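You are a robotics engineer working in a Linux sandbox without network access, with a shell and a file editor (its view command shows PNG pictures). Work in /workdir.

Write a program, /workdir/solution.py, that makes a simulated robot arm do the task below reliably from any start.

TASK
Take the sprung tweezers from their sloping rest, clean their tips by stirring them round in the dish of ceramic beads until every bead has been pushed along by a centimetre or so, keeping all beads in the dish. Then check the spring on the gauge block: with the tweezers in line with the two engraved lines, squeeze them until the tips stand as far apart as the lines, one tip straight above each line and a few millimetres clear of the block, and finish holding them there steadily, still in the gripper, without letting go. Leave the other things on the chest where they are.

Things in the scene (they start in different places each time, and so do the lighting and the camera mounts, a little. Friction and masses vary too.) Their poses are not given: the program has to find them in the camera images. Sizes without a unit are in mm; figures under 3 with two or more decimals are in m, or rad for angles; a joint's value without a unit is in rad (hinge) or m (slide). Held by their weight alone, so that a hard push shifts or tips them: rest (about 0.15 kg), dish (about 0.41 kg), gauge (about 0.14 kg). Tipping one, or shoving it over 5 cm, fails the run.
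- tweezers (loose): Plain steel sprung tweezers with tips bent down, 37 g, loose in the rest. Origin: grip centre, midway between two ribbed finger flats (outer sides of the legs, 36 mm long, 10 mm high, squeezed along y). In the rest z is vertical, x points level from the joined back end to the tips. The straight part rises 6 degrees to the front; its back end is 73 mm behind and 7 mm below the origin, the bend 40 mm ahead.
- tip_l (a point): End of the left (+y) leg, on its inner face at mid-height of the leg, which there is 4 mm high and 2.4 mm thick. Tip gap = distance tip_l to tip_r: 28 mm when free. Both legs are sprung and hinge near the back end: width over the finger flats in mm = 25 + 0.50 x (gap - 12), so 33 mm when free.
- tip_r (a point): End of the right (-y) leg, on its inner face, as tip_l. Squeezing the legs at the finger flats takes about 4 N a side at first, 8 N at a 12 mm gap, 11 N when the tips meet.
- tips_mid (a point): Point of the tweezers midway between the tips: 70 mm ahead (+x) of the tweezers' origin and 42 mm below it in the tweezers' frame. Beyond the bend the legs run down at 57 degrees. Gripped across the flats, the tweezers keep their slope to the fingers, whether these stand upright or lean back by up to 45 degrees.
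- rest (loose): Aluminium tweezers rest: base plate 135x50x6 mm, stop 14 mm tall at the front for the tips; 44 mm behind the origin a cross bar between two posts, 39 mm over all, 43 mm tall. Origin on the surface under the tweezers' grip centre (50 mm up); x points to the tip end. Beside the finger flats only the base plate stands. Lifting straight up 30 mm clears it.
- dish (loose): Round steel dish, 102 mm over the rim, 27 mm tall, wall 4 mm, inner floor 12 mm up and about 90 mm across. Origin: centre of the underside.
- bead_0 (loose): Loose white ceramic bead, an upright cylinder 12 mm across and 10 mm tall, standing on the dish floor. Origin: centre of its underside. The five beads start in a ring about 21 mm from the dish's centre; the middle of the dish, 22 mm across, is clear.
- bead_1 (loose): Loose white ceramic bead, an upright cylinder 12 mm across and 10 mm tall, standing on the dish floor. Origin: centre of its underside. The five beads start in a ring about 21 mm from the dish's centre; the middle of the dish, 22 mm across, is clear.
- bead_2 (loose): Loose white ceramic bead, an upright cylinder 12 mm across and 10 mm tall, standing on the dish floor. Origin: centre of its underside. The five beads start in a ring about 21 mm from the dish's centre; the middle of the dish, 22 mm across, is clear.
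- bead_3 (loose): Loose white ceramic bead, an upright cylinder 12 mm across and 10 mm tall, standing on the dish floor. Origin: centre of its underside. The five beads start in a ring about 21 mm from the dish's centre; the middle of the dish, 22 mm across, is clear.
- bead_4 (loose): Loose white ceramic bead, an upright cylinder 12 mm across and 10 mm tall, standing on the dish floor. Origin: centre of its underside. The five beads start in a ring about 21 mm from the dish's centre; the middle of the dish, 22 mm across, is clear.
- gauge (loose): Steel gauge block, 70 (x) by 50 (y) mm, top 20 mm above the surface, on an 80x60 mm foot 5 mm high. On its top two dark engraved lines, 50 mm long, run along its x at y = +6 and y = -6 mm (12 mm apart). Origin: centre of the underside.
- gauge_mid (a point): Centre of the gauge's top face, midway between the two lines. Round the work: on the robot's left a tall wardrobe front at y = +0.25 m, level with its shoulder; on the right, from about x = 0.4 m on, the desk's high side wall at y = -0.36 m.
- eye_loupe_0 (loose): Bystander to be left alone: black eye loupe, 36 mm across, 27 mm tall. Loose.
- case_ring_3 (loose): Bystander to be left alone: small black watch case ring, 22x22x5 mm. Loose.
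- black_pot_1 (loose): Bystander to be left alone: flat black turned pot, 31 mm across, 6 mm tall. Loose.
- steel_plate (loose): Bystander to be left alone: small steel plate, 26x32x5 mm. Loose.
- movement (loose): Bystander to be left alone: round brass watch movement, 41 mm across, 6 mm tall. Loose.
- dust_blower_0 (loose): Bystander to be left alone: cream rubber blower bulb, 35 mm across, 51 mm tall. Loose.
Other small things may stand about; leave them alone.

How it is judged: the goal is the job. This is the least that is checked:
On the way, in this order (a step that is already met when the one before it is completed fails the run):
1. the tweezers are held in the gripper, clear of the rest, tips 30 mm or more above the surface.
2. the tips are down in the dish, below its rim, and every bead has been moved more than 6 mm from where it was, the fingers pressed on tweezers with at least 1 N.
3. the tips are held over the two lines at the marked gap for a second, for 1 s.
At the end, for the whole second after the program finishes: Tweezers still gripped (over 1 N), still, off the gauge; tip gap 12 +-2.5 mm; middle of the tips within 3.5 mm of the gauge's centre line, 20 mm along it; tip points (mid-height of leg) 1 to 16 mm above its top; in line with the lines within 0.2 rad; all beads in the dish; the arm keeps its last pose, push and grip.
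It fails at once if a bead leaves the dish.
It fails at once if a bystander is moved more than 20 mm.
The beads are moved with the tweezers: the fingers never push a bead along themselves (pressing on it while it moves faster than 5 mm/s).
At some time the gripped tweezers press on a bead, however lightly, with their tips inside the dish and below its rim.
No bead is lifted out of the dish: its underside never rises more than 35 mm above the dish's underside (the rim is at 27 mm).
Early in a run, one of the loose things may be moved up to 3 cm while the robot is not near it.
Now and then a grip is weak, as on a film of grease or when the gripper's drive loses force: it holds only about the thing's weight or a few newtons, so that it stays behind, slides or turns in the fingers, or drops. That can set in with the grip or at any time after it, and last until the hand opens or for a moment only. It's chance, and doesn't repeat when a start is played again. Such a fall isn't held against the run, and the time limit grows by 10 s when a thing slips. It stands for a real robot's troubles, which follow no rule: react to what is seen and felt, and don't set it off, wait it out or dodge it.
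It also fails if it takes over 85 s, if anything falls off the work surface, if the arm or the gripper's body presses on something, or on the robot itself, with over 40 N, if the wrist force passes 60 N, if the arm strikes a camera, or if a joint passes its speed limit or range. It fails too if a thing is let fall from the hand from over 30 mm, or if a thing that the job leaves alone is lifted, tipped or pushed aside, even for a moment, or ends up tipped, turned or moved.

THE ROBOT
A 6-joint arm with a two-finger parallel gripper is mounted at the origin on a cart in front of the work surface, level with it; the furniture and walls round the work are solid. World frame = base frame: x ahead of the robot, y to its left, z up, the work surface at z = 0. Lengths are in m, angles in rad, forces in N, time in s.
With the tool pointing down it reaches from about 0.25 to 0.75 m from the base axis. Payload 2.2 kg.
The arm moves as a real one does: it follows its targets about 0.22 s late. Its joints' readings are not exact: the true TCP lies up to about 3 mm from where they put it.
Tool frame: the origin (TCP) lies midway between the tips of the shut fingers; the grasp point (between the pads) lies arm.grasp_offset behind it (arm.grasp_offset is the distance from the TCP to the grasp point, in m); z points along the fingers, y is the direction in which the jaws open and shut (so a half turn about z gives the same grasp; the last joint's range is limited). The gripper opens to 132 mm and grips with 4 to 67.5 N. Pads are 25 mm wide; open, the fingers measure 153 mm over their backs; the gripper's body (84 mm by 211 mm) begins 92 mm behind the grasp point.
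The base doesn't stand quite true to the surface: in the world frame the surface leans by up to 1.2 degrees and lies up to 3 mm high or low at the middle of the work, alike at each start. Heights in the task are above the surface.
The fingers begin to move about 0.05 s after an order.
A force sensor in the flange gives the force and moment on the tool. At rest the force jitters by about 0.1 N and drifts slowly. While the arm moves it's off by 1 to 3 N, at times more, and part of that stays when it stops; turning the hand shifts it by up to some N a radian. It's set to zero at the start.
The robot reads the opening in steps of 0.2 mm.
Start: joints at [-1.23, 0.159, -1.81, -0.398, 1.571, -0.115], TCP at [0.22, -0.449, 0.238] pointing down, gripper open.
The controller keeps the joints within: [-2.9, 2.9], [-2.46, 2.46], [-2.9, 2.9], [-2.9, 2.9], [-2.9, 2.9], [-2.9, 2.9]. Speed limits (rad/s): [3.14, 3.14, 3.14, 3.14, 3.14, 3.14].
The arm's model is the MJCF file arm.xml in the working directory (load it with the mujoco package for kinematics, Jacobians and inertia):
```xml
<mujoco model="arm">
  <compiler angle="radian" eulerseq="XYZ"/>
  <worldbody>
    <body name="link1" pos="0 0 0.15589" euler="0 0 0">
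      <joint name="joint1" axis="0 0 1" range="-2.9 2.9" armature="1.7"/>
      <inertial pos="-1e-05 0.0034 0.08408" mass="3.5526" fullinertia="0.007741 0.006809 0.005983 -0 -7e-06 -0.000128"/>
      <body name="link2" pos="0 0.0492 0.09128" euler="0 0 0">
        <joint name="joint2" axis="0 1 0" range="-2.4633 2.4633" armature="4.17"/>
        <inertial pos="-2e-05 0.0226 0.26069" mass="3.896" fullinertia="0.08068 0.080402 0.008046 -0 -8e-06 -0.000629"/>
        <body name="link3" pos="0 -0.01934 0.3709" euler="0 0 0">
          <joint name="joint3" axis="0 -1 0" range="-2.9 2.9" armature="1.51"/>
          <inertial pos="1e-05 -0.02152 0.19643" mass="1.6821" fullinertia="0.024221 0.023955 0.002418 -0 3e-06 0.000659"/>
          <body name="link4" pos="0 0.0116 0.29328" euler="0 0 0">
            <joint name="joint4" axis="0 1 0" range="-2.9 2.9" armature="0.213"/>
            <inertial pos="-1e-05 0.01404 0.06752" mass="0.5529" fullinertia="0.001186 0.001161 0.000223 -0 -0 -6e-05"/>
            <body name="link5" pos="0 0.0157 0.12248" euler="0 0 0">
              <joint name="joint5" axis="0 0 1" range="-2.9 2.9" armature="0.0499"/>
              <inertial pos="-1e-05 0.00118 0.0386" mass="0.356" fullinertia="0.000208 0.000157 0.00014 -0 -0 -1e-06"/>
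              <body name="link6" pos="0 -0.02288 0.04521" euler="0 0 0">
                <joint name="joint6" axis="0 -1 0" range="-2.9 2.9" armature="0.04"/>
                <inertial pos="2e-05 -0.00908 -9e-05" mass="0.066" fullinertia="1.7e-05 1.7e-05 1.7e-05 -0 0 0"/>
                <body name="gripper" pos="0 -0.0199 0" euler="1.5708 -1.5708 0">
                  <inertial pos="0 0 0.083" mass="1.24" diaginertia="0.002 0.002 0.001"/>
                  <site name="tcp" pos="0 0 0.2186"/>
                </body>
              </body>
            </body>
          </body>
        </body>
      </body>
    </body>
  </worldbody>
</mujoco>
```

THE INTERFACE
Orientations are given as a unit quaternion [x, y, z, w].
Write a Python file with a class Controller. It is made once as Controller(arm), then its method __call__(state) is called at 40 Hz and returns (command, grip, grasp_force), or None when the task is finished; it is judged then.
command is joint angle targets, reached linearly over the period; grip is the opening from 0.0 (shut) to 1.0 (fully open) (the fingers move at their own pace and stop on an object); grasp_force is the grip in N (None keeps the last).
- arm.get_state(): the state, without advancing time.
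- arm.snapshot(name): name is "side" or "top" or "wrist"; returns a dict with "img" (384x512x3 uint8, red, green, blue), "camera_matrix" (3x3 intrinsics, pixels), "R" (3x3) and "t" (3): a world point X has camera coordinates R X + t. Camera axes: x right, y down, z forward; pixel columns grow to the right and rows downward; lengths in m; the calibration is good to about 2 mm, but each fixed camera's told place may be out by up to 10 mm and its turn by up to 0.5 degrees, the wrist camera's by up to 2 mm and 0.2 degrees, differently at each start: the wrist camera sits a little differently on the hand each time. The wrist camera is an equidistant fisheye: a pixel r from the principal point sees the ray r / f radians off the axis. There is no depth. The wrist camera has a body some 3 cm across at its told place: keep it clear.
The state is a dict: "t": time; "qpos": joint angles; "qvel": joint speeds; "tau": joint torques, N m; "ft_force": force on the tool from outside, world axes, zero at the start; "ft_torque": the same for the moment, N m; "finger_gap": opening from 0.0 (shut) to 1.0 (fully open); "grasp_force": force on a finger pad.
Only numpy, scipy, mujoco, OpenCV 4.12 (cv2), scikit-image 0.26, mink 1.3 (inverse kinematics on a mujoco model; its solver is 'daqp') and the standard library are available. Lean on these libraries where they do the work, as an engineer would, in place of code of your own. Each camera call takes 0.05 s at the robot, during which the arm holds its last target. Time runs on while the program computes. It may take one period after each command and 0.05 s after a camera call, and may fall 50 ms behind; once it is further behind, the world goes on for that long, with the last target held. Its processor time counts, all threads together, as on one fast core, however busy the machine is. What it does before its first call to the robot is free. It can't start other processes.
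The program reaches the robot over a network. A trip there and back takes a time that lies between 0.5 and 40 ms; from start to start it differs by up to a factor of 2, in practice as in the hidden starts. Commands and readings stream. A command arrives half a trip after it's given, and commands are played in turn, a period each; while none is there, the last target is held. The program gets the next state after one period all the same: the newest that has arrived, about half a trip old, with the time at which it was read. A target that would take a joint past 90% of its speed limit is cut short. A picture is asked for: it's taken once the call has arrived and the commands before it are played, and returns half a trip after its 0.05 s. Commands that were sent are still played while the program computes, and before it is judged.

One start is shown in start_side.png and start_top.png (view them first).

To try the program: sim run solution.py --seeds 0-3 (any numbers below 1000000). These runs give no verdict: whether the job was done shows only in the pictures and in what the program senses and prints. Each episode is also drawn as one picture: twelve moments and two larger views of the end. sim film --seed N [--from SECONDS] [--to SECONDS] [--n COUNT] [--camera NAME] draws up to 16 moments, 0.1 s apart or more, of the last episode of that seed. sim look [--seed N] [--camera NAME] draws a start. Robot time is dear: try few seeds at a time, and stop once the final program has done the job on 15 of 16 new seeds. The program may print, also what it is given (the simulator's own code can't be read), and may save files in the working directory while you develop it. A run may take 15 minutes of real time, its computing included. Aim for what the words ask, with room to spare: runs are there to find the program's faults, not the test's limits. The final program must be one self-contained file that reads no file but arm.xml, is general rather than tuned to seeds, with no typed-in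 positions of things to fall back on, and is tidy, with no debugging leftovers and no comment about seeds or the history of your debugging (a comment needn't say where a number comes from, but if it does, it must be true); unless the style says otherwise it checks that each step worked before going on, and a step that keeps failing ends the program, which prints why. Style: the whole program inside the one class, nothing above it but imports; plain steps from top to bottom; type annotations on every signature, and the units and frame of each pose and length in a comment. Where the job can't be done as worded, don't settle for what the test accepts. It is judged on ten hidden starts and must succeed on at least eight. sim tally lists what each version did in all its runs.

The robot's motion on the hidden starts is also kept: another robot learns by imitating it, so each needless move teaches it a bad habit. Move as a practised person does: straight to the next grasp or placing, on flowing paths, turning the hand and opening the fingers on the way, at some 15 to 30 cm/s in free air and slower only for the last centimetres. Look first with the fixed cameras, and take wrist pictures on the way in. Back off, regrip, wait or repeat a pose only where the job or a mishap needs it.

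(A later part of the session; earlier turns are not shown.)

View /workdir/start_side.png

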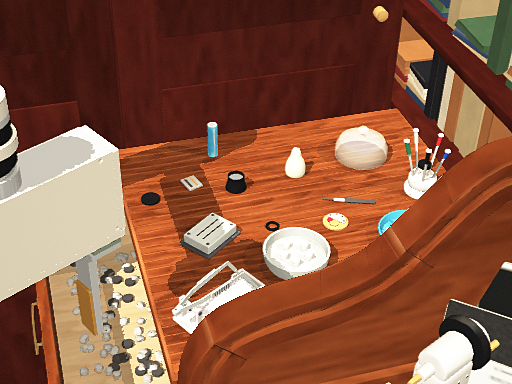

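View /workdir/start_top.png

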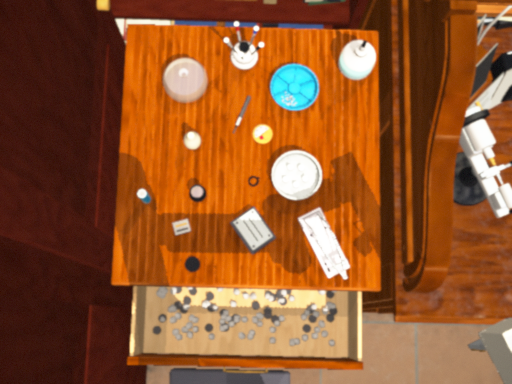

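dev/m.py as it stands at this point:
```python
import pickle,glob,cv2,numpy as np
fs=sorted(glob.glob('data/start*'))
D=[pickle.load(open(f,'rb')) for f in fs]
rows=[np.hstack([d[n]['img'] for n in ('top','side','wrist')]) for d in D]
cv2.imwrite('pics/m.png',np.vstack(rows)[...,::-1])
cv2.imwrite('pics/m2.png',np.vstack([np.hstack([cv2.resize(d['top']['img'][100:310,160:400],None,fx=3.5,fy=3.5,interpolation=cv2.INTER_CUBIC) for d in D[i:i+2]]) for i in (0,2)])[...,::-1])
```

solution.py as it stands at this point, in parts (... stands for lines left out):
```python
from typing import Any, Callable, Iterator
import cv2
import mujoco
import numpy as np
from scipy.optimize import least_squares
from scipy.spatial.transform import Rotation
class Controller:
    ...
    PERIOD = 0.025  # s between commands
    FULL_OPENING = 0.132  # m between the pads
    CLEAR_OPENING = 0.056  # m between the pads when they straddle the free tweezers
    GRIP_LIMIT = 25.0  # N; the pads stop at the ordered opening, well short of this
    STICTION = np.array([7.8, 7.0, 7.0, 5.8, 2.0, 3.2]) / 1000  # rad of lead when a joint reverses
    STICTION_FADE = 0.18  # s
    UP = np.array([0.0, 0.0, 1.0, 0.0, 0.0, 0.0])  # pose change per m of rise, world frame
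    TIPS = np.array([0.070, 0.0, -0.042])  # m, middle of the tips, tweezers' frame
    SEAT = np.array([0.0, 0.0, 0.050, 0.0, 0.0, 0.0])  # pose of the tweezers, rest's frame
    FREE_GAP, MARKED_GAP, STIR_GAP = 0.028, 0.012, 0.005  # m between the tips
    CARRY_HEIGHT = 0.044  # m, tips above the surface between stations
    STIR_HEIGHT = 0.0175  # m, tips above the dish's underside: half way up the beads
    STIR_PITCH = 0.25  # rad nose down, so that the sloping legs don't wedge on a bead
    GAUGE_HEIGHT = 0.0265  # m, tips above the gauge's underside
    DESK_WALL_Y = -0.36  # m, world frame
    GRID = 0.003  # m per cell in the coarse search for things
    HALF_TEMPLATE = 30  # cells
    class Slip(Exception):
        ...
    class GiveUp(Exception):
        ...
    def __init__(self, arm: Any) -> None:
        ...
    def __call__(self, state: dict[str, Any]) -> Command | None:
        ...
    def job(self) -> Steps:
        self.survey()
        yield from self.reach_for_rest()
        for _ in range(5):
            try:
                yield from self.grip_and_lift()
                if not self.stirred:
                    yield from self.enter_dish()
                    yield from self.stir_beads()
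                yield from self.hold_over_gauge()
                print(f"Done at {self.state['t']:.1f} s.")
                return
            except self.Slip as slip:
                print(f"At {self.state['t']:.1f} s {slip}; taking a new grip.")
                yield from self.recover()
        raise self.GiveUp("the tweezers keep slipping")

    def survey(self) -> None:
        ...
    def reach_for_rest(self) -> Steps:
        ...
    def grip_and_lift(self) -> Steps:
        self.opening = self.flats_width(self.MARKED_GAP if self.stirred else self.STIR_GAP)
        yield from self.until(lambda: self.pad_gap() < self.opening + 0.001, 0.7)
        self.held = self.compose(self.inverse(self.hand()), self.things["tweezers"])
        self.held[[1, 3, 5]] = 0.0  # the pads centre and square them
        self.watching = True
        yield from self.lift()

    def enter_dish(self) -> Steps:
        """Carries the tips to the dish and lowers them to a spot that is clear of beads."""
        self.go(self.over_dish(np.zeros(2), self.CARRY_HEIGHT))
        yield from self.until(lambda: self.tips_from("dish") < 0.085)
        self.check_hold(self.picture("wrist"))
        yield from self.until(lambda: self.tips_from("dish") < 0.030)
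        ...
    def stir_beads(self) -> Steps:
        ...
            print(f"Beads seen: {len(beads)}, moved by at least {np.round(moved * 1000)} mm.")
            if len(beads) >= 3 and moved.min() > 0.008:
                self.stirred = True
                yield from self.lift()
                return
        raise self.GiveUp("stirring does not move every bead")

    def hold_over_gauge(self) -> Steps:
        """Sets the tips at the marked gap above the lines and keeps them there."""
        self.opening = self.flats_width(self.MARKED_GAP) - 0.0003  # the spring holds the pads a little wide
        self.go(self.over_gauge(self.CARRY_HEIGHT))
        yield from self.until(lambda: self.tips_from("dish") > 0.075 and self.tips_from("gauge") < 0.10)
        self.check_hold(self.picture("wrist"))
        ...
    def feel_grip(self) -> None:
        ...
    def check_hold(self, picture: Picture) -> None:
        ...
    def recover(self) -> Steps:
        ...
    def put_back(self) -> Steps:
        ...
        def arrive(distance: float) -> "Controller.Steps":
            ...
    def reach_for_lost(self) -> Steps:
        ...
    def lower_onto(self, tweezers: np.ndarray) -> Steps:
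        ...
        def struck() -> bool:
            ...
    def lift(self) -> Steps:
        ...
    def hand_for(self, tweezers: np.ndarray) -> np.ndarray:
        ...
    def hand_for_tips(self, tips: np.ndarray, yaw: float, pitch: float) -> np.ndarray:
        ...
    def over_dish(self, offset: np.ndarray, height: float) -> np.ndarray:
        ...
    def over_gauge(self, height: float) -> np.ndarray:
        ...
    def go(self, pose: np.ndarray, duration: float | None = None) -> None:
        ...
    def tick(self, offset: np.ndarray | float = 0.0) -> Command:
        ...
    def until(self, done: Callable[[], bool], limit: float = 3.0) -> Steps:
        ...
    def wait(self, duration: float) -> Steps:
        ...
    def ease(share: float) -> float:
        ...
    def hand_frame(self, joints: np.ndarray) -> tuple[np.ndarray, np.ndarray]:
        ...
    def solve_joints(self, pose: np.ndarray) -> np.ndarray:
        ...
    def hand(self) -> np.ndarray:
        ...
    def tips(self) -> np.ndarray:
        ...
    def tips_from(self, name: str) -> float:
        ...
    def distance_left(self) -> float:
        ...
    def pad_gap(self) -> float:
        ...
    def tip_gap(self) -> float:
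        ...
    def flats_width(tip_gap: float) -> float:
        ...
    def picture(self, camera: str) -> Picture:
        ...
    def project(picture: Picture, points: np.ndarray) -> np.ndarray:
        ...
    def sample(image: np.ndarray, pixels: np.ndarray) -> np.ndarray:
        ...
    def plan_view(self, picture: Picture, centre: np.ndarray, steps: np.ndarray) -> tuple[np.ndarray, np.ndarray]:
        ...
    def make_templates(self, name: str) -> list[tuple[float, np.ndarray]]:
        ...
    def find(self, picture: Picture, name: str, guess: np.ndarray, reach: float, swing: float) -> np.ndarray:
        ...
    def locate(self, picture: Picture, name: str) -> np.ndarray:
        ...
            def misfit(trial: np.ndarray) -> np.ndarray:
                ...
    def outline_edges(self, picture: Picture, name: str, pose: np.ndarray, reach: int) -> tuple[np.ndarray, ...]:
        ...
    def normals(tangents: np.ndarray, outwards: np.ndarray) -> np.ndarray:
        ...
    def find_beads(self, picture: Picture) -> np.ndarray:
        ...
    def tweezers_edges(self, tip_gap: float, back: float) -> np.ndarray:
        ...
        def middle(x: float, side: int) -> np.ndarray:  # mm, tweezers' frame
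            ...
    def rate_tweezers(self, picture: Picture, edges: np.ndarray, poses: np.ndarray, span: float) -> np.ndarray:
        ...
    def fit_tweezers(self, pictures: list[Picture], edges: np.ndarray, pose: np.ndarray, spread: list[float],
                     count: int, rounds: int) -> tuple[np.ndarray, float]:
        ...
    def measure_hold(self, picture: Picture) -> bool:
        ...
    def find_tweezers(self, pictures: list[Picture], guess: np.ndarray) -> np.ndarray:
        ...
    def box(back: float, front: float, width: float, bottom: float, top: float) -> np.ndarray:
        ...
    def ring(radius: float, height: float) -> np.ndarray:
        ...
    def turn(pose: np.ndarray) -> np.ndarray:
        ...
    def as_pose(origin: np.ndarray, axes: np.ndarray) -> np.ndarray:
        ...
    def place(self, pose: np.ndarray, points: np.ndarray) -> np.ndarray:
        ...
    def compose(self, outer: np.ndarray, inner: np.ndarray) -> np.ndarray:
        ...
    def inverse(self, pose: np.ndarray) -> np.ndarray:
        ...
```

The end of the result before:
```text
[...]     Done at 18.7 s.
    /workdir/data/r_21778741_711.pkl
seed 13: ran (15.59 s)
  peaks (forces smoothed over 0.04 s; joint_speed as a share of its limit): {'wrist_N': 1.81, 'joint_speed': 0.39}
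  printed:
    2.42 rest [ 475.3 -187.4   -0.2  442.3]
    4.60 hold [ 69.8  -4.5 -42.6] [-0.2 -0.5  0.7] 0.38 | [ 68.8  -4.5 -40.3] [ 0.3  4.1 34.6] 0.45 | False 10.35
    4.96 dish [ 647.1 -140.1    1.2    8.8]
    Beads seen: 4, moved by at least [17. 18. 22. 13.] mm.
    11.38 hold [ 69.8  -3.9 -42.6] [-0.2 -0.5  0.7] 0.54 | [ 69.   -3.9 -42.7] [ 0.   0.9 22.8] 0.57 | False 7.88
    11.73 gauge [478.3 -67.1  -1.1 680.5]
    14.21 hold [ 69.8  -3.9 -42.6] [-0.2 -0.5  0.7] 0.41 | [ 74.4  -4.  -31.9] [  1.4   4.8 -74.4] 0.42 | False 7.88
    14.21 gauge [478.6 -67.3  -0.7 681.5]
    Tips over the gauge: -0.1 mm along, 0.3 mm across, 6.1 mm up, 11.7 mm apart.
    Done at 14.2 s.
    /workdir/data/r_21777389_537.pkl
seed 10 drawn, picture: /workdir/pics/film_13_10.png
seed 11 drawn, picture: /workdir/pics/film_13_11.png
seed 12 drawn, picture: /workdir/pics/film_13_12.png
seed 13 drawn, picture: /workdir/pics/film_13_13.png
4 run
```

```bash
cd /workdir; cat > dev/hs.py <<'E'
import sys,pickle,cv2,numpy as np
rows=[]
for f in sys.argv[1:]:
    L,P=pickle.load(open(f,'rb'));r=[]
    for p in P:
        if p['name']=='wrist' and p['who'] in('enter_dish','hold_over_gauge','put_back'):
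            im=cv2.resize(p['img'][85:315,200:290],None,fx=2,fy=2,interpolation=cv2.INTER_CUBIC);cv2.putText(im,'%.1f'%p['state']['t'],(2,14),0,.5,(0,255,255));r.append(im)
    r=r[:11];r+=[r[0]*0]*(11-len(r));rows.append(np.hstack(r))
cv2.imwrite('pics/m.png',np.vstack(rows)[...,::-1])
E
python dev/hs.py data/r_21783160* data/r_21786021* data/r_21778741* data/r_21777389*
cat > dev/lg.py <<'E'
import sys,pickle,numpy as np
np.set_printoptions(precision=1,suppress=True,linewidth=170)
L,P=pickle.load(open(sys.argv[1],'rb'))
for s,r,h,tp in L[::int(sys.argv[4])]:
    if float(sys.argv[2])<=s['t']<=float(sys.argv[3]): print('%.2f %.1f %.1f %.2f'%(s['t'],r[1]*132,s['finger_gap']*132,s['grasp_force']),s['ft_force'],h*1000,tp*1000)
E
python dev/lg.py data/r_21783160* 2 11 4
```

View /workdir/pics/m.png

View /workdir/pics/film_13_11.png

```text
2.00 56.0 56.1 0.00 [ 1.  -2.6 -0.8] [ 460.7 -209.5  129.2  332.9   -1.5   -1.7] [ 526.9 -186.7   87.3]
2.10 56.0 56.1 0.00 [ 2.4 -2.7  0.3] [ 467.3 -203.8  123.7  370.5   -1.3   -1.5] [ 532.6 -178.5   81.8]
2.20 56.0 56.1 0.00 [ 2.5 -3.7 -0. ] [ 470.6 -200.5  116.   394.2    0.7    1. ] [ 535.2 -173.6   74. ]
2.30 56.0 56.1 0.00 [ 1.9 -4.1 -0.2] [ 473.4 -201.8  108.7  404.    -0.5   -0.6] [ 537.8 -174.3   66.8]
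2.48 56.0 56.1 0.00 [ 2.5 -3.4  0.3] [ 474.8 -202.6   95.5  412.2    0.4    0.6] [ 538.9 -174.6   53.5]
2.58 56.0 56.1 0.00 [ 2.3 -3.4  0.9] [ 475.  -202.7   90.5  413.7    0.4    0.6] [ 539.1 -174.6   48.4]
2.67 56.0 56.1 0.00 [ 1.5 -3.1 -0.4] [ 475.5 -203.    85.7  413.7   -0.3   -0.4] [ 539.6 -174.9   43.7]
2.77 56.0 56.1 0.00 [ 1.3 -2.8  0.3] [ 476.  -202.8   79.4  412.7   -0.7   -1. ] [ 540.1 -174.8   37.4]
2.88 56.0 56.1 0.00 [ 1.8 -3.2  0.8] [ 476.6 -201.5   70.9  411.    -0.4   -0.6] [ 540.8 -173.6   29. ]
2.98 56.0 56.1 0.00 [ 1.8 -2.7  0.6] [ 476.9 -200.2   62.   409.1    0.4    0.6] [ 541.1 -172.3   20. ]
3.08 56.0 56.1 0.00 [ 2.6 -3.  -0.8] [ 476.8 -199.6   55.2  406.5    1.1    1.5] [ 541.1 -171.9   13.1]
3.17 56.0 56.1 0.00 [ 1.4 -3.6  0.1] [ 476.9 -199.7   51.6  404.5    1.     1.3] [ 541.2 -172.1    9.5]
3.27 56.0 56.1 0.00 [ 1.8 -3.2  0.2] [ 477.2 -199.8   50.3  403.5    0.3    0.4] [ 541.5 -172.3    8.3]
3.38 21.5 56.1 0.00 [ 1.9 -3.1  0.2] [ 477.3 -199.9   49.9  403.1   -0.2   -0.2] [ 541.7 -172.5    7.9]
3.48 21.5 48.3 0.00 [ 2.  -2.8  0.7] [ 477.4 -199.9   49.7  402.9   -0.3   -0.3] [ 541.8 -172.5    7.7]
3.58 21.5 26.9 6.34 [ 2.  -2.5  0.9] [ 477.4 -199.9   49.6  402.9   -0.4   -0.4] [ 541.8 -172.5    7.6]
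3.67 21.5 22.4 10.51 [ 1.9 -3.   1.3] [ 477.4 -200.    49.6  402.9   -0.5   -0.6] [ 540.5 -173.1    7.3]
3.77 21.5 21.8 10.85 [ 1.7 -2.9  1.7] [ 477.4 -200.    49.6  402.9   -0.5   -0.6] [ 540.5 -173.1    7.3]
3.88 21.5 21.8 10.81 [ 1.9 -3.   1.8] [ 477.4 -200.2   49.6  402.5   -0.5   -0.6] [ 540.4 -173.3    7.3]
3.98 21.5 21.8 10.76 [ 1.9 -2.7 -1.6] [ 475.4 -199.9   50.9  401.     3.3    4.3] [ 538.3 -173.1    8.4]
4.08 21.5 21.8 10.76 [ 1.5 -2.6 -1.9] [ 475.7 -200.6   59.1  400.1    2.9    3.7] [ 538.6 -173.8   16.5]
4.17 21.5 21.8 10.76 [ 2.1 -3.   0.7] [ 477.  -201.5   70.5  398.9    0.6    0.8] [ 540.1 -174.8   28.1]
4.28 21.5 21.8 10.76 [ 0.9 -3.1  0.5] [ 477.6 -202.7   78.7  394.9    6.8    1.4] [ 540.6 -176.4   35.9]
4.38 21.5 21.8 10.76 [ 0.5 -3.5 -2.2] [ 481.4 -201.5   82.6  394.6   24.9    5. ] [ 543.5 -175.4   38.6]
4.62 21.5 21.8 10.76 [ 3.5 -3.9 -0.5] [ 511.9 -190.5   95.3  412.2   88.1   -1.9] [ 571.8 -165.2   62. ]
4.72 21.5 21.8 10.76 [ 2.9 -3.1 -0.6] [ 518.7 -187.    96.7  417.6  104.9   -2.6] [ 578.  -161.5   62.3]
4.82 21.5 21.8 10.76 [ 1.9 -3.  -0.1] [ 518.8 -186.7   95.5  418.8  116.    -2.3] [ 577.7 -161.3   60.4]
4.92 21.5 21.8 10.76 [ 2.1 -3.2  1.9] [ 516.9 -187.5   93.8  418.8  121.8   -4.8] [ 575.7 -162.3   58.4]
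5.02 21.5 21.8 10.76 [ 0.9 -3.4 -0.2] [ 507.6 -188.5   84.4  418.8  131.7   -1.9] [ 566.  -163.4   48.2]
5.12 21.5 21.8 10.76 [ 0.3 -4.1 -2.3] [ 495.4 -191.7   74.1  414.8  143.     3.1] [ 553.5 -166.8   37.2]
5.22 21.5 21.8 10.76 [ 1.2 -3.6 -0.5] [ 487.7 -195.    68.4  410.9  147.6    3.5] [ 545.7 -170.4   31.3]
5.32 21.5 21.8 10.76 [ 2.3 -3.9 -0.3] [ 484.2 -197.2   66.1  408.   148.7    2.3] [ 542.2 -172.9   28.9]
5.42 21.5 21.8 10.76 [ 2.  -3.1 -0.6] [ 482.7 -198.5   65.3  406.5  148.8    1.3] [ 540.7 -174.2   28.1]
5.52 21.5 21.8 10.76 [ 1.7 -2.6  0. ] [ 482.  -199.    64.7  405.9  148.7    0.6] [ 540.1 -174.8   27.5]
5.62 21.5 21.8 10.76 [ 1.4 -3.2  0.2] [ 481.7 -199.3   63.   405.5  148.5    0.2] [ 539.9 -175.1   25.9]
5.72 21.5 21.8 10.76 [ 1.6 -3.4  0.2] [ 481.5 -199.4   59.6  405.5  148.7    0.3] [ 539.6 -175.2   22.4]
5.82 21.5 21.8 10.75 [ 1.2 -3.6  0.8] [ 481.4 -199.5   55.1  405.4  148.9    0.3] [ 539.5 -175.3   17.9]
5.92 21.5 21.8 10.75 [ 1.4 -3.2  1.5] [ 481.1 -199.5   50.9  405.4  149.7    0.9] [ 539.2 -175.3   13.7]
6.02 21.5 21.8 10.80 [-0.6 -2.4  7. ] [ 481.  -199.5   48.4  405.4  150.     1. ] [ 539.  -175.3   11.1]
6.12 21.5 21.8 10.83 [-0.7 -2.4  8.7] [ 481.9 -200.    48.3  405.   148.    -1.9] [ 540.  -175.9   11.2]
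6.22 21.5 21.8 10.86 [-1.3 -2.3 10.4] [ 482.2 -200.2   48.3  404.9  147.1   -3. ] [ 540.4 -176.1   11.2]
6.32 21.5 21.8 10.87 [-0.9 -2.3 10.7] [ 482.4 -200.3   48.3  404.8  146.6   -3.5] [ 540.6 -176.2   11.2]
6.42 21.5 21.8 10.85 [-1.4 -2.  11.1] [ 482.5 -200.3   48.3  404.8  146.5   -3.7] [ 540.7 -176.2   11.2]
6.52 21.5 21.8 10.86 [-1.5 -2.2 11.4] [ 482.5 -200.3   48.3  404.7  146.4   -3.8] [ 540.8 -176.3   11.2]
6.62 21.5 21.8 10.86 [-1.6 -2.  11.4] [ 482.5 -200.3   48.3  404.7  146.3   -3.8] [ 540.8 -176.3   11.2]
6.72 21.5 21.8 10.86 [-1.5 -2.  11.5] [ 482.5 -200.3   48.3  404.7  146.3   -3.9] [ 540.8 -176.3   11.2]
6.82 21.5 21.8 10.86 [-1.3 -1.8 11.4] [ 482.5 -200.3   48.3  404.7  146.3   -3.9] [ 540.8 -176.3   11.2]
6.92 21.5 21.8 10.86 [-0.9 -2.1 11.5] [ 482.5 -200.3   48.3  404.8  146.3   -3.9] [ 540.8 -176.3   11.2]
7.02 21.5 21.8 10.86 [-1.5 -1.9 11.9] [ 482.5 -200.3   48.3  404.8  146.3   -3.9] [ 540.8 -176.3   11.2]
7.12 21.5 21.8 10.86 [-1.4 -2.1 12.1] [ 482.5 -200.3   48.3  404.8  146.3   -3.8] [ 540.8 -176.3   11.2]
7.22 21.5 21.8 10.86 [-1.4 -1.9 11.1] [ 482.5 -200.3   48.3  404.7  146.3   -3.8] [ 540.8 -176.3   11.2]
7.32 21.5 21.8 10.86 [-1.2 -2.1 11.6] [ 482.5 -200.3   48.3  404.7  146.3   -3.9] [ 540.8 -176.3   11.2]
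7.42 21.5 21.8 10.86 [-1.1 -2.1 11.6] [ 482.5 -200.3   48.3  404.8  146.3   -3.9] [ 540.8 -176.3   11.2]
7.52 21.5 21.8 10.86 [-1.4 -2.  12.1] [ 482.5 -200.3   48.3  404.7  146.3   -3.8] [ 540.8 -176.3   11.2]
7.62 21.5 21.8 10.86 [-1.2 -1.9 11.6] [ 482.5 -200.3   48.3  404.8  146.3   -3.8] [ 540.8 -176.3   11.2]
7.72 21.5 21.8 10.86 [-1.2 -2.  11.7] [ 482.5 -200.4   48.3  404.7  146.3   -3.9] [ 540.8 -176.3   11.2]
7.82 21.5 21.8 10.86 [-1.3 -2.  11.8] [ 482.5 -200.3   48.3  404.7  146.3   -3.9] [ 540.8 -176.3   11.2]
7.92 21.5 21.8 10.86 [-1.2 -2.1 11.9] [ 482.5 -200.3   48.3  404.7  146.3   -3.8] [ 540.8 -176.3   11.2]
8.02 21.5 21.8 10.86 [-1.3 -1.8 11.7] [ 482.5 -200.3   48.3  404.8  146.3   -3.9] [ 540.8 -176.3   11.2]
8.12 21.5 21.8 10.86 [-1.4 -1.9 11.9] [ 482.5 -200.3   48.3  404.7  146.3   -3.9] [ 540.8 -176.3   11.2]
8.22 21.5 21.8 10.86 [-1.7 -2.  11.7] [ 482.5 -200.3   48.3  404.7  146.3   -3.9] [ 540.8 -176.3   11.2]
8.32 56.0 21.8 10.86 [-1.2 -2.1 11.5] [ 482.5 -200.3   48.3  404.8  146.3   -3.9] [ 540.8 -176.3   11.2]
8.42 56.0 29.6 3.86 [-0.6 -3.5  7.2] [ 482.5 -200.5   48.3  404.7  146.7   -4.3] [ 540.7 -176.5   11.2]
8.52 56.0 50.7 0.00 [ 1.8 -2.9 -0.1] [ 481.7 -200.    47.1  405.   148.3   -2.1] [ 539.9 -175.9   10. ]
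8.62 56.0 55.5 0.00 [ 1.5 -3.4  0.9] [ 481.2 -199.8   46.4  405.2  149.4   -0.8] [ 539.3 -175.7    9.2]
8.72 56.0 55.9 0.00 [ 1.6 -3.4  0.8] [ 481.3 -199.6   46.4  405.5  148.8   -0.2] [ 539.4 -175.4    9.2]
8.82 56.0 56.1 0.00 [ 1.8 -3.4 -0.4] [ 480.3 -198.7   45.3  406.6  144.5    4.5] [ 538.5 -174.3    8.4]
8.92 56.0 56.1 0.00 [ 1.2 -2.9 -0.5] [ 479.8 -199.    45.7  405.8  125.8    4.1] [ 538.7 -174.3   10. ]
9.02 56.0 56.1 0.00 [ 1.9 -2.9  0.5] [ 478.7 -199.7   46.3  404.2   96.7    3.4] [ 538.5 -174.8   12.5]
9.12 56.0 56.1 0.00 [ 1.9 -3.6  0.2] [ 476.6 -200.5   46.2  402.2   64.7    4.4] [ 537.4 -175.2   14.4]
9.22 56.0 56.1 0.00 [ 2.1 -3.4 -0.3] [ 474.7 -201.1   46.   400.3   37.7    5.1] [ 536.3 -175.7   16. ]
9.32 56.0 56.1 0.00 [ 1.7 -3.8 -1.3] [ 473.8 -201.6   46.4  399.1   20.1    4.8] [ 536.  -176.1   17.6]
9.42 21.5 56.1 0.00 [ 1.7 -3.5  0.2] [ 474.1 -202.1   47.6  398.9    9.5    2.7] [ 536.6 -176.5   19.5]
9.52 21.5 52.8 0.00 [ 1.7 -3.2 -0.2] [ 474.5 -202.3   48.5  399.1    4.1    1.2] [ 537.1 -176.6   20.8]
9.62 21.5 30.6 5.31 [ 1.3 -3.4 -1.1] [ 474.7 -202.3   48.9  399.3    1.8    0.5] [ 537.3 -176.6   21.4]
9.72 21.5 22.8 11.64 [ 1.8 -2.8 -0.6] [ 474.6 -202.2   49.   399.3    0.9    0.5] [ 537.3 -176.5   21.5]
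9.82 21.5 22.0 12.41 [ 1.4 -2.9 -0.7] [ 474.6 -202.3   49.1  399.4    0.5    0.3] [ 539.1 -175.     7.4]
9.92 21.5 21.8 12.49 [ 1.7 -3.2 -1. ] [ 474.7 -202.3   49.4  399.3    0.    -0.1] [ 539.3 -175.1    7.7]
10.02 21.5 21.8 12.50 [ 0.8 -2.9 -1.6] [ 474.2 -202.1   51.3  399.2    0.7    0.8] [ 538.7 -174.8    9.5]
10.12 21.5 21.8 12.50 [ 1.  -3.4 -1. ] [ 473.7 -201.8   57.2  399.2    2.4    3.1] [ 538.1 -174.5   15.3]
10.22 21.5 21.8 12.50 [ 1.3 -3.4 -0.8] [ 474.8 -202.4   67.9  399.2    0.6    0.8] [ 539.3 -175.2   26.1]
10.32 21.5 21.8 12.50 [ 0.6 -4.   0.5] [ 476.1 -202.5   77.7  399.     3.     0.2] [ 540.5 -175.3   35.8]
10.42 21.5 21.8 12.50 [ 1.7 -4.2 -1. ] [ 479.4 -200.9   82.6  399.8   17.7    3. ] [ 543.1 -173.8   39.7]
10.66 21.5 21.8 12.50 [ 3.1 -3.7  0.5] [ 506.8 -192.    96.   414.3   75.1   -3.6] [ 572.1 -162.9   50.6]
10.76 21.5 21.8 12.50 [ 1.8 -3.6  0.8] [ 513.2 -189.    97.6  418.5   90.5   -4.1] [ 577.7 -160.    51. ]
10.86 21.5 21.8 12.50 [ 1.9 -4.2 -0.6] [ 513.7 -188.8   97.5  418.3   95.1   -4.1] [ 578.  -159.9   50.6]
10.96 21.5 21.8 12.50 [ 4.2 -1.7 -0.4] [ 511.7 -188.8   94.5  418.5   83.    -6.8] [ 576.6 -159.8   48.6]
```

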